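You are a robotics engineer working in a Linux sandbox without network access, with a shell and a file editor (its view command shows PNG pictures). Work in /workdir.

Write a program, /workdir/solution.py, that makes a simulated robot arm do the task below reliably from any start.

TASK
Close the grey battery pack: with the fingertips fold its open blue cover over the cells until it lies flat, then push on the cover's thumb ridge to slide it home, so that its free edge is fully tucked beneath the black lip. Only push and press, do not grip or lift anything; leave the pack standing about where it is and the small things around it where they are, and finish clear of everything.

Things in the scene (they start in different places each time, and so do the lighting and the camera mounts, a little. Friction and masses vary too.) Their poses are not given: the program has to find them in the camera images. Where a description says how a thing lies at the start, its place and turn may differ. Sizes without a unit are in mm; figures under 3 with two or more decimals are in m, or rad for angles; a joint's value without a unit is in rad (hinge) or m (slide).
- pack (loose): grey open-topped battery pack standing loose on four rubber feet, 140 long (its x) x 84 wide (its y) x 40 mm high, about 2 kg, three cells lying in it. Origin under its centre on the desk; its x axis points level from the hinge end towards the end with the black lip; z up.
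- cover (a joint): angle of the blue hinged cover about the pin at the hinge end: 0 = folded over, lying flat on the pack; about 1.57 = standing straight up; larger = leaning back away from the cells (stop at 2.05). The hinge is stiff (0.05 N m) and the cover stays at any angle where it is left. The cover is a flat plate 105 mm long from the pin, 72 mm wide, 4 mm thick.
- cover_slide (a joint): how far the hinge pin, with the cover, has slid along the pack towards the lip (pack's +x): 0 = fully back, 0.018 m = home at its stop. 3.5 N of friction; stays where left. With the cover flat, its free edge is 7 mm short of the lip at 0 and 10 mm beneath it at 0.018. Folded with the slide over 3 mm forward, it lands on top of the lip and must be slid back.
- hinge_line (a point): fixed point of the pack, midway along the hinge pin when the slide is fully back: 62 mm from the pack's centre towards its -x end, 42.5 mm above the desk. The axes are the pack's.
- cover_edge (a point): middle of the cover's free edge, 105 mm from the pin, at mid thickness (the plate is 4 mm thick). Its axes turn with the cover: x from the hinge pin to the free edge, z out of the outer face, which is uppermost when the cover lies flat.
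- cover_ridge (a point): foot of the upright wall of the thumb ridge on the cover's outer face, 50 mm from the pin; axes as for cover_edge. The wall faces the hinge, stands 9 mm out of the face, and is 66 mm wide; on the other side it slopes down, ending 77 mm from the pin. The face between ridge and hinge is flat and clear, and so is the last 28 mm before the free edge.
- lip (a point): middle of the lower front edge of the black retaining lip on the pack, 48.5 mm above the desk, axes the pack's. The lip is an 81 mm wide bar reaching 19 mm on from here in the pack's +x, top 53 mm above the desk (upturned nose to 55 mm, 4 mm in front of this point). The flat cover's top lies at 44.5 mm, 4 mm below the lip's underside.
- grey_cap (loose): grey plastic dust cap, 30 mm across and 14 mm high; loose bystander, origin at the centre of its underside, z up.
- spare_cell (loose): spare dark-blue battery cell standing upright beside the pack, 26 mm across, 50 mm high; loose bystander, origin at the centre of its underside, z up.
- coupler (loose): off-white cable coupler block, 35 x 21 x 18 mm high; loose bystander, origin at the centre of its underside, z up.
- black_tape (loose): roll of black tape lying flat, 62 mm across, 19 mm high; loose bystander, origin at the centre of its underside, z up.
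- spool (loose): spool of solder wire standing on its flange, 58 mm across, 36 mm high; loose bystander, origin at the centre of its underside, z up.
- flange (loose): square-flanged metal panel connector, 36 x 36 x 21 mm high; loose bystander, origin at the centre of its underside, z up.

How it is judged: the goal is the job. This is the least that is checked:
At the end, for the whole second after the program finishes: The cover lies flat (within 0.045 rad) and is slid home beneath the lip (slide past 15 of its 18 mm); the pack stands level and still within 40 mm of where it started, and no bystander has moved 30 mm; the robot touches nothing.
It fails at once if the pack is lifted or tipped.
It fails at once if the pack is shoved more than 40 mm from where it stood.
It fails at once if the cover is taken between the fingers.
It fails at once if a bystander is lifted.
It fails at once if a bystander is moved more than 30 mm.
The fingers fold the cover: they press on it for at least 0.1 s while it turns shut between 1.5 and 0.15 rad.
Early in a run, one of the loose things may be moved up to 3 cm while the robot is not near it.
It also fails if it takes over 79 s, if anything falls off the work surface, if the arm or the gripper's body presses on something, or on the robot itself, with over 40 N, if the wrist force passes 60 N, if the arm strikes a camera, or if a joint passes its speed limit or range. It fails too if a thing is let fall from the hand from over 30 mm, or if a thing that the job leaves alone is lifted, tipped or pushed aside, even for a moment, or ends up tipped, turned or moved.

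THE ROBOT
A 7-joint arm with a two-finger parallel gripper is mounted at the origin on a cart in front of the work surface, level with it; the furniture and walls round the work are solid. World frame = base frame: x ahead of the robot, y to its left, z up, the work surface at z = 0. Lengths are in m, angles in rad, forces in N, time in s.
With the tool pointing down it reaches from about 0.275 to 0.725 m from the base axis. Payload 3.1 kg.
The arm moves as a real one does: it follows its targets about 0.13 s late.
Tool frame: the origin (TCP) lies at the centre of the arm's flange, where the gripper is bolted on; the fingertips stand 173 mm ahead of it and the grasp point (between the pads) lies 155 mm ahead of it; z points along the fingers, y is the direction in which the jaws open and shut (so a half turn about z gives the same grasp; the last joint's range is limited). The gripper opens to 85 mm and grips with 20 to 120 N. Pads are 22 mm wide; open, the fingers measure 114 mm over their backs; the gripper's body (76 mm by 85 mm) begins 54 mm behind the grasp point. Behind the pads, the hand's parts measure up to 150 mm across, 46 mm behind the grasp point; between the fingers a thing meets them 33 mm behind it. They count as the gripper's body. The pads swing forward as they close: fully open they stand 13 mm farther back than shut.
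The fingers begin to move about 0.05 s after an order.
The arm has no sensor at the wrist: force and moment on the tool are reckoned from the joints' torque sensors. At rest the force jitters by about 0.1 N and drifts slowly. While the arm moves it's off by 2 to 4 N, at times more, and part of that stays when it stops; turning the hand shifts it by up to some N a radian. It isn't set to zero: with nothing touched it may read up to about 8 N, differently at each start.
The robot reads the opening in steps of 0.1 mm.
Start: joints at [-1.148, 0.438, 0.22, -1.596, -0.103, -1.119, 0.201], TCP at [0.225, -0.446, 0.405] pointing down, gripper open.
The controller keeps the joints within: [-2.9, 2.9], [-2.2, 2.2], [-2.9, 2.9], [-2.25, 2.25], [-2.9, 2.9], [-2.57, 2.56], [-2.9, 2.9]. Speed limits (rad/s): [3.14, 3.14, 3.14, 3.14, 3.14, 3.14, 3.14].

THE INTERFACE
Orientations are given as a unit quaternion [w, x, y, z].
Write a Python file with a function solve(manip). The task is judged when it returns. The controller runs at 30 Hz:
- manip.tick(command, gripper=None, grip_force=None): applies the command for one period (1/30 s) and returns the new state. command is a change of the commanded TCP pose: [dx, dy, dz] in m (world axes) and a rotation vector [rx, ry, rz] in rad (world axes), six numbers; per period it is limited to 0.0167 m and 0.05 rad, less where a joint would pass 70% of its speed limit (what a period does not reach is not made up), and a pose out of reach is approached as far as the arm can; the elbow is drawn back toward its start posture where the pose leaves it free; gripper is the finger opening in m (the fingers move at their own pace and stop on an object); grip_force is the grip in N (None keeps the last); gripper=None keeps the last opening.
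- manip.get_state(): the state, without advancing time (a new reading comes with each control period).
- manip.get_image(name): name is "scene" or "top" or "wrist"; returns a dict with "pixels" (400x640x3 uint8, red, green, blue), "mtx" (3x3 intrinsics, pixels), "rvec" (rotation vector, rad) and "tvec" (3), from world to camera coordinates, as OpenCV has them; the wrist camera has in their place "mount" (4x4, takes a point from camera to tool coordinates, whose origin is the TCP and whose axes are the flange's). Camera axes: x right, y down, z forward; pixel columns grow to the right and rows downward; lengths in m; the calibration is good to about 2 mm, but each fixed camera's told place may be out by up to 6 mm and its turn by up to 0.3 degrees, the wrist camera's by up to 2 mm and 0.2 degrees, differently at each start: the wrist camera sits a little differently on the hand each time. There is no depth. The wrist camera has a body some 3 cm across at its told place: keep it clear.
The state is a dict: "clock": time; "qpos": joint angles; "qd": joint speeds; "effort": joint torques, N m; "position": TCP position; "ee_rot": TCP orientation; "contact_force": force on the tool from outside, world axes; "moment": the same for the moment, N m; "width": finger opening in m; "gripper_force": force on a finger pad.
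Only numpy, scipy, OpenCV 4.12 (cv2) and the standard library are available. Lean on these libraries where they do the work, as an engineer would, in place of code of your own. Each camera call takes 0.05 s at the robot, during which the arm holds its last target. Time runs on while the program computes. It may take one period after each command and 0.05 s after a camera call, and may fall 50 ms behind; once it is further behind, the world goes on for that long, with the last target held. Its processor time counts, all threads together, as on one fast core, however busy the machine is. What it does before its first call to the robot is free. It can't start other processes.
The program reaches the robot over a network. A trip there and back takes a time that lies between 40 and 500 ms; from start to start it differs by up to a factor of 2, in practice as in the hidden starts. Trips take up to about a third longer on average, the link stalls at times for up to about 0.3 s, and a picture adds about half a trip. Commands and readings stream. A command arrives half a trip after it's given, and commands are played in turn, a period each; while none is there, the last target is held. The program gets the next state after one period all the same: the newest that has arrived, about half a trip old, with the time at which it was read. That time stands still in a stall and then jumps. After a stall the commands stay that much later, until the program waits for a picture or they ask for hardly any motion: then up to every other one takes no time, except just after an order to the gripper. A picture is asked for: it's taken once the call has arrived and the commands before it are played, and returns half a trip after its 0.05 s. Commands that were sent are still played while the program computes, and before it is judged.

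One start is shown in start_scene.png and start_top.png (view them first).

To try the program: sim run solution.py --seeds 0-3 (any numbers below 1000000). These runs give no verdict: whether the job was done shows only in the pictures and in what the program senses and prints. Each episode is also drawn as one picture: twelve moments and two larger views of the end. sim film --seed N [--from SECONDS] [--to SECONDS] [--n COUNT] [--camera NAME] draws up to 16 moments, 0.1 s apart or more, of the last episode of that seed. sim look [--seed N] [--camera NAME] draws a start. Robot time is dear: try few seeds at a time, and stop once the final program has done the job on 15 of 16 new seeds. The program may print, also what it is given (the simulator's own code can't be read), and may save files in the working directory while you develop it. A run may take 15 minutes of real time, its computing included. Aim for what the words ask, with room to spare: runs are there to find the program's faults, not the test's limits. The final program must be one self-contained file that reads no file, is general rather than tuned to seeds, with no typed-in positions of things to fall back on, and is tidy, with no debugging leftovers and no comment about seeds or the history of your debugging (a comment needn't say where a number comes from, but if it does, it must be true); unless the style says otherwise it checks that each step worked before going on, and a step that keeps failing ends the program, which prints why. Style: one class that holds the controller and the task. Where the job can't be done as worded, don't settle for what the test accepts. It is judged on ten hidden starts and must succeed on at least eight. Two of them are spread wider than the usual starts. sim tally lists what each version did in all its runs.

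View /workdir/start_scene.png

View /workdir/start_top.png

```bash
cd /workdir; ls -la; sim --help; sim run --help; sim look --help; sim film --help; python -V; nproc
```

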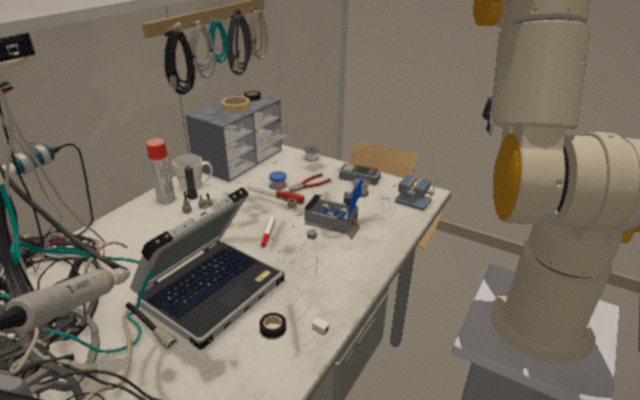

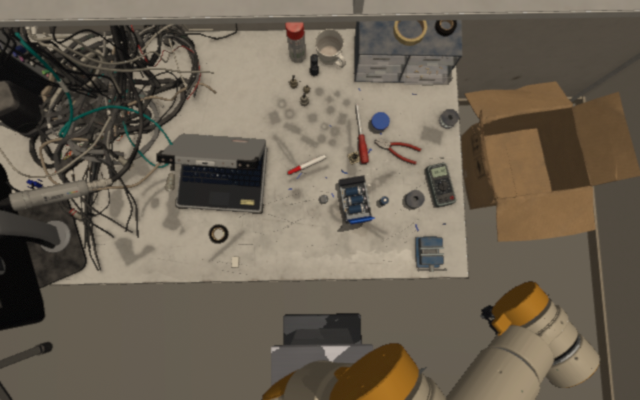

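```text
total 700
drwxr-xr-x  3 agent agent   4096 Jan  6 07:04 .
drwxr-xr-x 23 root  root    4096 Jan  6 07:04 ..
drwxr-xr-x  2 agent agent   4096 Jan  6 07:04 pics
-rw-r--r--  1 agent agent 413150 Jan  1  1970 start_scene.png
-rw-r--r--  1 agent agent 286996 Jan  1  1970 start_top.png
usage: sim [-h] {run,look,film,tally} ...

positional arguments:
  {run,look,film,tally}

options:
  -h, --help            show this help message and exit
usage: sim run [-h] [--seeds SEEDS] [--film] program

positional arguments:
  program

options:
  -h, --help     show this help message and exit
  --seeds SEEDS
  --film
usage: sim look [-h] [--seed SEED] [--camera CAMERA]

options:
  -h, --help       show this help message and exit
  --seed SEED
  --camera CAMERA
usage: sim film [-h] [--seed SEED] [--from START] [--to STOP] [--n N]
                [--camera CAMERA]

options:
  -h, --help       show this help message and exit
  --seed SEED
  --from START
  --to STOP
  --n N
  --camera CAMERA
Python 3.13.15
4
```

```bash
cd /workdir; for s in 1 2 3 4 5 6 7 8; do sim look --seed $s --camera top; done; sim look --seed 1 --camera wrist; sim look --seed 1; ls pics; python -c "import matplotlib; print('mpl')"; pip list 2>/dev/null
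```

```text
picture: /workdir/pics/look_1.png
picture: /workdir/pics/look_2.png
picture: /workdir/pics/look_3.png
picture: /workdir/pics/look_4.png
picture: /workdir/pics/look_5.png
picture: /workdir/pics/look_6.png
picture: /workdir/pics/look_7.png
picture: /workdir/pics/look_8.png
picture: /workdir/pics/look_9.png
picture: /workdir/pics/look_10.png
look_1.png
look_10.png
look_2.png
look_3.png
look_4.png
look_5.png
look_6.png
look_7.png
look_8.png
look_9.png
Traceback (most recent call last):
  File "<string>", line 1, in <module>
    import matplotlib; print('mpl')
    ^^^^^^^^^^^^^^^^^
ModuleNotFoundError: No module named 'matplotlib'
```

```bash
cd /workdir; python -c "
import cv2,numpy as np
ims=[cv2.imread(f'pics/look_{i}.png') for i in range(1,9)]
print(ims[0].shape)
c=[cv2.resize(i[80:300,200:500],None,fx=1.6,fy=1.6,interpolation=cv2.INTER_CUBIC) for i in ims]
cv2.imwrite('m.png',np.vstack([np.hstack(c[:4]),np.hstack(c[4:])]))"
```

View /workdir/m.png

View /workdir/pics/look_9.png

```text
(400, 640, 3)
```

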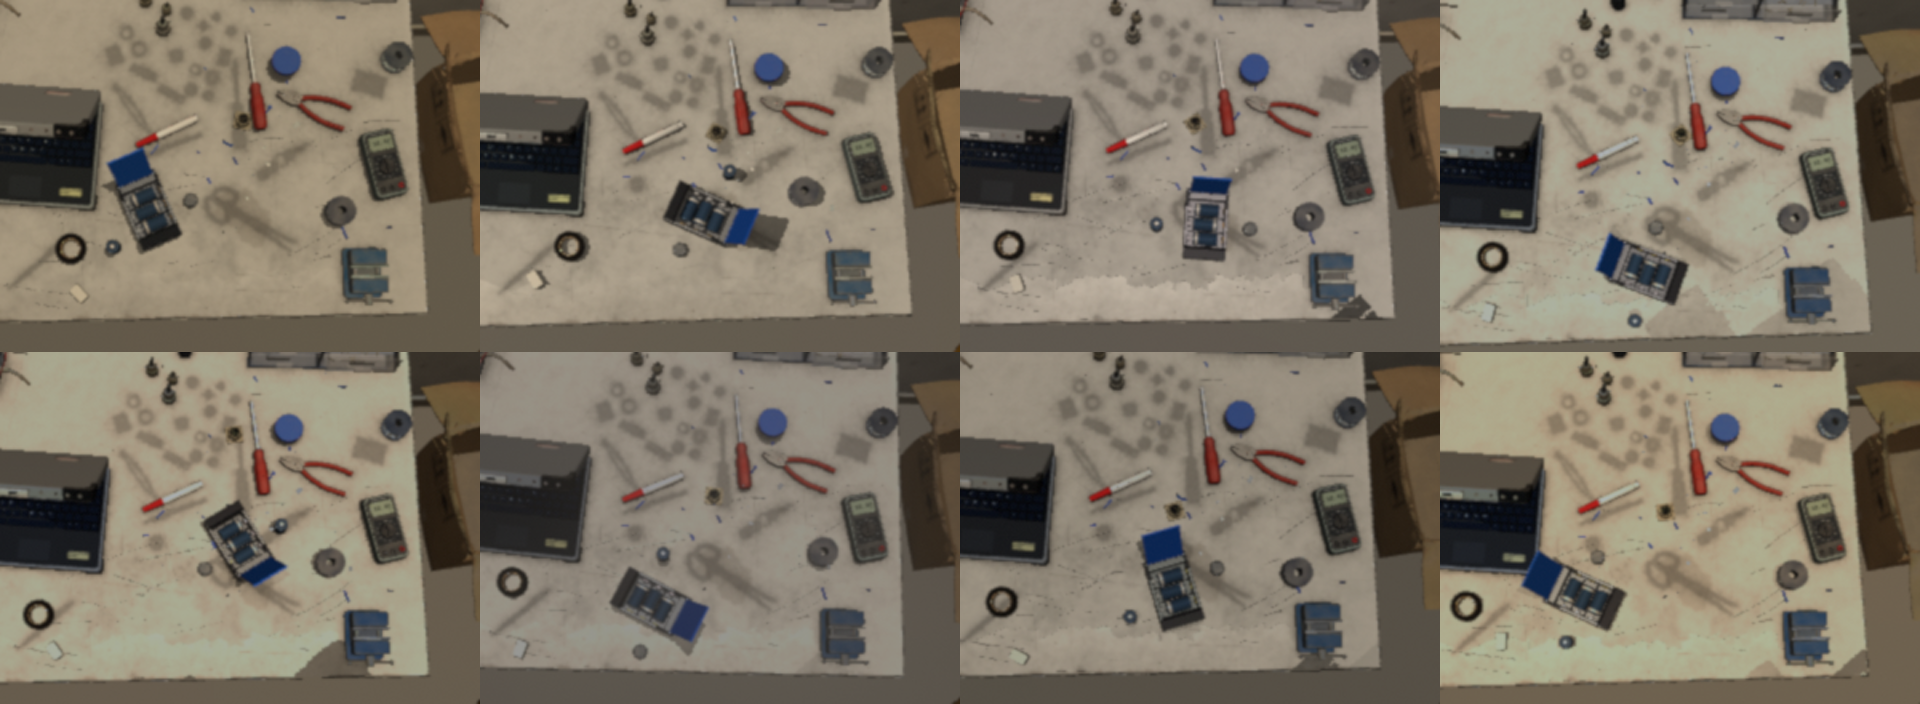

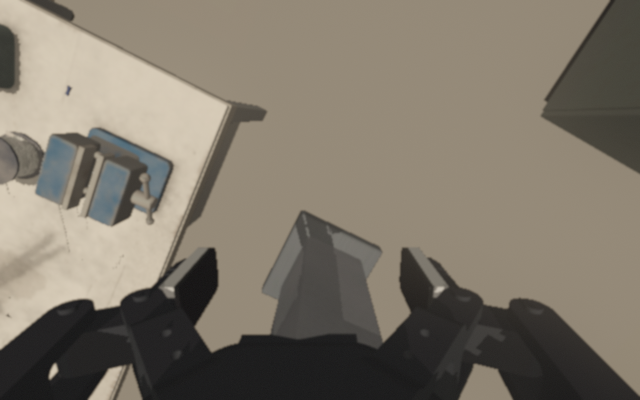

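```bash
cd /workdir; mkdir -p d; cat > probe.py <<'E'
import numpy as np, cv2, pickle, time
from scipy.spatial.transform import Rotation as R
def rot(s): q=s['ee_rot']; return R.from_quat([q[1],q[2],q[3],q[0]])
def solve(m):
    np.set_printoptions(precision=4,suppress=True)
    s=m.get_state(); print(s); log=[]; ims=[]
    def snap(n):
        im=m.get_image(n); ims.append((n,im,m.get_state())); return im
    for n in ('top','scene','wrist'):
        im=snap(n); print(n,{k:v for k,v in im.items() if k!='pixels'}, m.get_state()['clock'])
    P=np.array(s['position']); Q=rot(s); print(Q.as_matrix())
    def go(p,q,T):
        nonlocal P,Q
        n=int(T*30); dp=np.array(p)-P; dr=(q*Q.inv()).as_rotvec()
        u=np.diff((1-np.cos(np.linspace(0,np.pi,n+1)))/2)
        for k in u: log.append(m.tick(np.r_[dp*k,dr*k],gripper=0.0))
        for k in range(20): log.append(m.tick(np.zeros(6)))
        P=np.array(p,float);Q=q
        print(P,log[-1]['position'],(rot(log[-1])*q.inv()).as_rotvec(),log[-1]['qpos'],log[-1]['contact_force'],log[-1]['clock'])
    down=lambda a: R.from_euler('z',a)*R.from_euler('x',np.pi)
    z=Q.as_matrix(); a0=np.arctan2(z[1,0],z[0,0]); print(a0)
    a1=a0+1.0
    go([0.45,-0.08,0.42],down(a1),3); snap('wrist');snap('scene');snap('top')
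    go([0.45,-0.08,0.36],down(a1+1.0),2); snap('wrist')
    go([0.5,-0.08,0.36],down(a1),2); snap('wrist')
    go([0.5,-0.02,0.36],down(a1-1.2),2); snap('wrist')
    go([0.45,-0.08,0.40],R.from_euler('y',-.5)*down(a1),2); snap('wrist')
    go([0.45,-0.08,0.40],R.from_euler('x',-.5)*down(a1),2); snap('wrist')
    pickle.dump((ims,log),open('d/probe.pkl','wb'))
E
sim run probe.py --seeds 3; python -c "
import pickle,cv2,numpy as np
ims,log=pickle.load(open('d/probe.pkl','rb'))
c=[i[1]['pixels'][...,::-1] for i in ims[3:]]+[ims[0][1]['pixels'][...,::-1]]
cv2.imwrite('m.png',np.vstack([np.hstack(c[i:i+3]) for i in (0,3,6)]))"
```

View /workdir/m.png

```text
seed 3: ran (24.11 s)
  peaks (forces smoothed over 0.04 s; joint_speed as a share of its limit): {'wrist_N': 1.1, 'joint_speed': 0.33}
  printed:
    {'clock': 0.0, 'qpos': array([-1.1476,  0.438 ,  0.2206, -1.6017, -0.1017, -1.1194,  0.2013]), 'qd': array([-0.0035,  0.0003, -0.0031, -0.001 , -0.0011, -0.0015,  0.0001]), 'effort': array([ -0.9794, -87.1701,  -3.8196,  20.4574,  -1.9885,  -0.1226,
             0.0619]), 'position': array([ 0.2246, -0.4446,  0.4028]), 'ee_rot': array([-0.0018,  0.8517, -0.524 , -0.0025]), 'contact_force': array([1.137 , 0.5858, 1.2593]), 'moment': array([-0.0141, -0.0883,  0.0473]), 'gripper_force': 0.0, 'width': 0.085408}
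    top {'mtx': array([[443.1444,   0.    , 321.6417],
           [  0.    , 443.1444, 205.4704],
           [  0.    ,   0.    ,   1.    ]]), 'rvec': array([ 2.1408, -2.1682,  0.1325]), 'tvec': array([0.0054, 0.5892, 1.367 ])} 0.3333
    scene {'mtx': array([[466.708 ,   0.    , 314.4335],
           [  0.    , 466.708 , 201.5649],
           [  0.    ,   0.    ,   1.    ]]), 'rvec': array([ 0.6927, -2.4617,  1.3681]), 'tvec': array([0.5035, 0.2661, 1.0437])} 0.8833
    wrist {'mtx': array([[302.4369,   0.    , 322.2181],
           [  0.    , 302.4369, 199.7975],
           [  0.    ,   0.    ,   1.    ]]), 'mount': array([[-0.0003, -0.9661, -0.2583,  0.0663],
           [ 1.    , -0.0001, -0.0006,  0.0058],
           [ 0.0005, -0.2583,  0.9661,  0.0319],
           [ 0.    ,  0.    ,  0.    ,  1.    ]])} 1.3583
    [[ 0.4508 -0.8926 -0.0023]
     [-0.8926 -0.4508  0.0057]
     [-0.0062 -0.0005 -1.    ]]
    -1.103143327991772
    [ 0.45 -0.08  0.42] [ 0.4506 -0.0826  0.4221] [-0.0043 -0.0062  0.0003] [-0.3573  0.2847  0.3861 -1.7745 -0.1239 -1.0993  0.1738] [-1.6357  0.7809 -0.3877] 5.0083
    [ 0.45 -0.08  0.36] [ 0.4491 -0.0825  0.3611] [ 0.0017 -0.0002  0.001 ] [-0.3175  0.3712  0.3379 -1.8604 -0.148  -0.9342 -0.8101] [-1.2933 -0.0642  0.5425] 9.2083
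    [ 0.5  -0.08  0.36] [ 0.5011 -0.0796  0.3611] [ 0.0015 -0.0056  0.0005] [-0.1371  0.5266  0.1275 -1.6024 -0.0735 -1.0117  0.1151] [-1.0458 -0.3789  0.2826] 12.425
    [ 0.5  -0.02  0.36] [ 0.5012 -0.0201  0.3619] [-0.004  -0.002   0.0005] [ 0.0737  0.5582 -0.0068 -1.5644 -0.0006 -1.0172  1.3713] [ 1.7001 -0.4586  0.9017] 15.6583
    [ 0.45 -0.08  0.4 ] [ 0.4482 -0.0835  0.4031] [-0.0029 -0.0068 -0.0038] [-0.2273  0.2052  0.176  -2.0379 -0.0233 -0.3954  0.0617] [-0.0994  0.5944 -0.7509] 18.975
    [ 0.45 -0.08  0.4 ] [ 0.4503 -0.0822  0.402 ] [-0.0017 -0.006   0.0015] [ 0.1781  0.4558 -0.0919 -1.8182 -0.5585 -0.9916  0.5382] [ 0.6294  0.9561 -0.8859] 22.175
seed 3 drawn, picture: /workdir/pics/film_1_3.png
1 run
```

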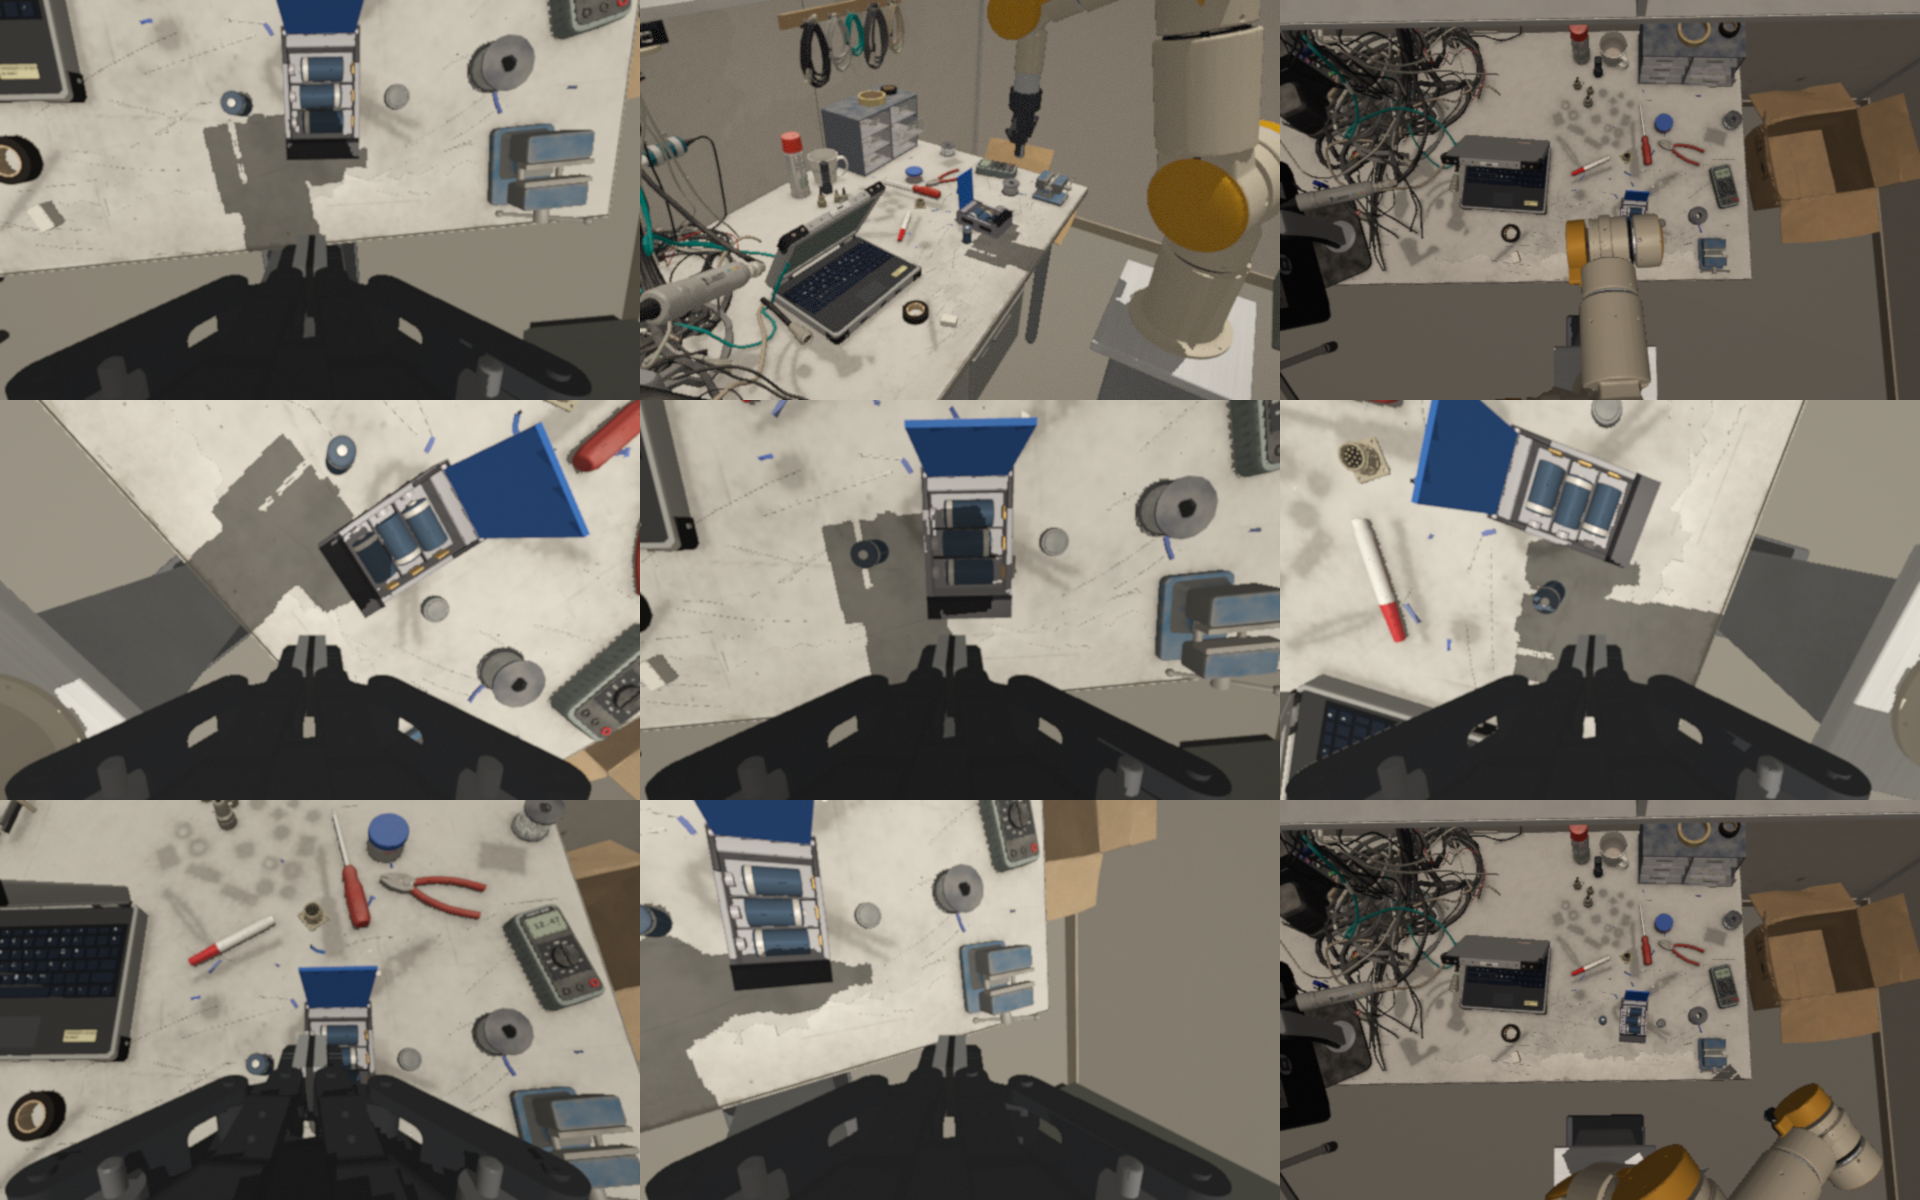

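```bash
cd /workdir; python -c "
import pickle,cv2,numpy as np
ims,log=pickle.load(open('d/probe.pkl','rb'))
g=lambda i,x,y:cv2.resize(ims[i][1]['pixels'][y:y+250,x:x+300,::-1],None,fx=3.2,fy=3.2,interpolation=cv2.INTER_CUBIC)
cv2.imwrite('m.png',np.vstack([np.hstack([g(6,300,0),g(7,180,0)]),np.hstack([g(8,110,0),g(10,0,0)])]))
np.set_printoptions(precision=4,suppress=True,linewidth=200)
for s in log[:230:4]: print(s['clock'],s['position'],s['contact_force'],s['width'])
"
```

View /workdir/m.png

View /workdir/pics/film_1_3.png

```text
1.3917 [ 0.2245 -0.4446  0.4028] [0.8009 0.1409 1.0379] 0.085408
1.5333 [ 0.2245 -0.4446  0.4028] [0.8134 0.103  1.0357] 0.085408
1.6417 [ 0.2245 -0.4446  0.4028] [0.7389 0.1201 0.952 ] 0.085408
1.8 [ 0.2245 -0.4446  0.4029] [ 0.7675 -0.054   0.7693] 0.073168
1.925 [ 0.2249 -0.4441  0.4045] [ 0.4036 -0.8435  0.2231] 0.055352
2.0333 [ 0.2277 -0.4398  0.4052] [ 0.7683 -1.2084 -0.9046] 0.03876
2.1917 [ 0.2346 -0.4295  0.4058] [-0.0538 -0.8492 -0.7653] 0.0136
2.325 [ 0.2422 -0.418   0.4063] [-0.0971 -1.4395 -0.4663] 0.0
2.45 [ 0.2513 -0.4038  0.4069] [ 0.3953 -1.0263 -1.2137] 0.0
2.5833 [ 0.2615 -0.3879  0.408 ] [0.8796 0.3029 0.1498] 0.0
2.6917 [ 0.2683 -0.3764  0.4082] [-0.8224 -2.1164 -0.995 ] 0.0
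2.85 [ 0.2839 -0.3513  0.4093] [ 0.6217 -0.5531  0.7052] 0.0
2.9667 [ 0.2963 -0.3313  0.4105] [ 0.2369 -0.825  -0.8504] 0.0
3.1333 [ 0.315  -0.3009  0.4121] [-0.3335 -2.0996  0.1202] 0.0
3.25 [ 0.3286 -0.2789  0.4132] [-0.5442 -1.855  -0.5406] 0.0
3.3917 [ 0.3452 -0.2518  0.4145] [-0.6056 -0.9589  0.0916] 0.0
3.5083 [ 0.3589 -0.2295  0.4155] [-0.0629 -0.9806 -0.2825] 0.0
3.6333 [ 0.3736 -0.2061  0.4164] [-1.121  -1.3618 -1.3372] 0.0
3.8 [ 0.391  -0.1765  0.4169] [-0.4072 -0.1858 -0.225 ] 0.0
3.925 [ 0.402  -0.1559  0.4181] [-0.161  -0.1894 -0.3396] 0.0
4.0417 [ 0.4127 -0.1386  0.4208] [-1.0554 -1.3468 -0.0686] 0.0
4.2 [ 0.4258 -0.1191  0.4214] [-0.8498  0.1309  0.534 ] 0.0
4.325 [ 0.4346 -0.1064  0.421 ] [-1.8208 -0.5541 -0.6285] 0.0
4.4583 [ 0.4417 -0.0955  0.4212] [-1.8497 -0.9843  0.689 ] 0.0
4.6 [ 0.4473 -0.0867  0.4215] [-0.5419 -0.639   0.8008] 0.0
4.725 [ 0.4502 -0.0818  0.4217] [-1.3489  0.2829  0.1429] 0.0
4.8583 [ 0.4505 -0.082   0.4219] [-1.5408  0.6308  0.3977] 0.0
4.9667 [ 0.4505 -0.0824  0.4221] [-1.722   0.8137 -0.3062] 0.0
6.65 [ 0.4504 -0.0819  0.4219] [-0.088   0.7012 -0.3095] 0.0
6.775 [ 0.4504 -0.0819  0.4219] [-0.1214  0.7267 -0.2974] 0.0
6.8917 [ 0.4504 -0.0819  0.4219] [-0.1844  0.8896 -0.4361] 0.0
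7.0417 [ 0.4503 -0.0821  0.4217] [-0.475  -0.0547  0.0457] 0.0
7.1333 [ 0.4501 -0.082   0.421 ] [-0.1355 -0.4199 -0.1509] 0.0
7.2917 [ 0.4511 -0.082   0.4194] [-1.0789 -0.4346  0.4182] 0.0
7.4167 [ 0.4518 -0.0818  0.4167] [-1.2578  0.1689  0.7554] 0.0
7.5667 [ 0.4513 -0.0814  0.4113] [ 0.3946 -0.7322  1.1824] 0.0
7.6833 [ 0.4509 -0.0813  0.4073] [-0.3941  0.7768  1.8967] 0.0
7.825 [ 0.4513 -0.0798  0.4016] [-0.5384 -0.0169  1.0932] 0.0
7.9667 [ 0.4514 -0.0795  0.395 ] [-0.4302  0.0549  0.8603] 0.0
8.0833 [ 0.4514 -0.0795  0.3895] [-1.2992 -0.2809  1.3066] 0.0
8.25 [ 0.4514 -0.0796  0.3819] [-0.8397 -0.0926  0.8698] 0.0
8.3583 [ 0.4514 -0.0796  0.3773] [-0.7626 -0.6354  1.4651] 0.0
8.475 [ 0.4514 -0.0796  0.3729] [-1.9972 -0.1045  0.6986] 0.0
8.6417 [ 0.4515 -0.0797  0.3679] [-0.9421  0.0231  0.4651] 0.0
8.7833 [ 0.4519 -0.0796  0.3648] [-1.7062  0.2397  0.9446] 0.0
8.9167 [ 0.4512 -0.0818  0.3629] [-1.731   0.2593  0.5707] 0.0
9.0167 [ 0.4505 -0.0826  0.3622] [-0.4996  0.5325  0.6755] 0.0
9.1667 [ 0.4494 -0.0825  0.3614] [-0.9402  0.2581  0.5771] 0.0
9.85 [ 0.4505 -0.0818  0.3618] [-2.054  -0.3237  0.0119] 0.0
9.9667 [ 0.4505 -0.0819  0.3619] [-2.0496 -0.4111  0.1923] 0.0
10.125 [ 0.4505 -0.0819  0.3619] [-1.9522 -0.1296  0.2754] 0.0
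10.25 [ 0.4508 -0.082   0.362 ] [-2.2106 -0.8803 -0.1547] 0.0
10.3667 [ 0.4521 -0.082   0.3619] [-3.1029 -0.7655 -0.431 ] 0.0
10.5167 [ 0.4545 -0.0819  0.3619] [-3.024  -0.1775  0.5127] 0.0
10.65 [ 0.4567 -0.0818  0.3618] [-2.3633 -0.1635 -0.8977] 0.0
10.7917 [ 0.4603 -0.0818  0.3618] [-2.1781 -0.3055  0.3018] 0.0
10.8833 [ 0.4633 -0.0818  0.3617] [-2.5302 -0.1891  0.7001] 0.0
11.0583 [ 0.4696 -0.0817  0.3616] [-2.5065 -0.2395  0.799 ] 0.0
```

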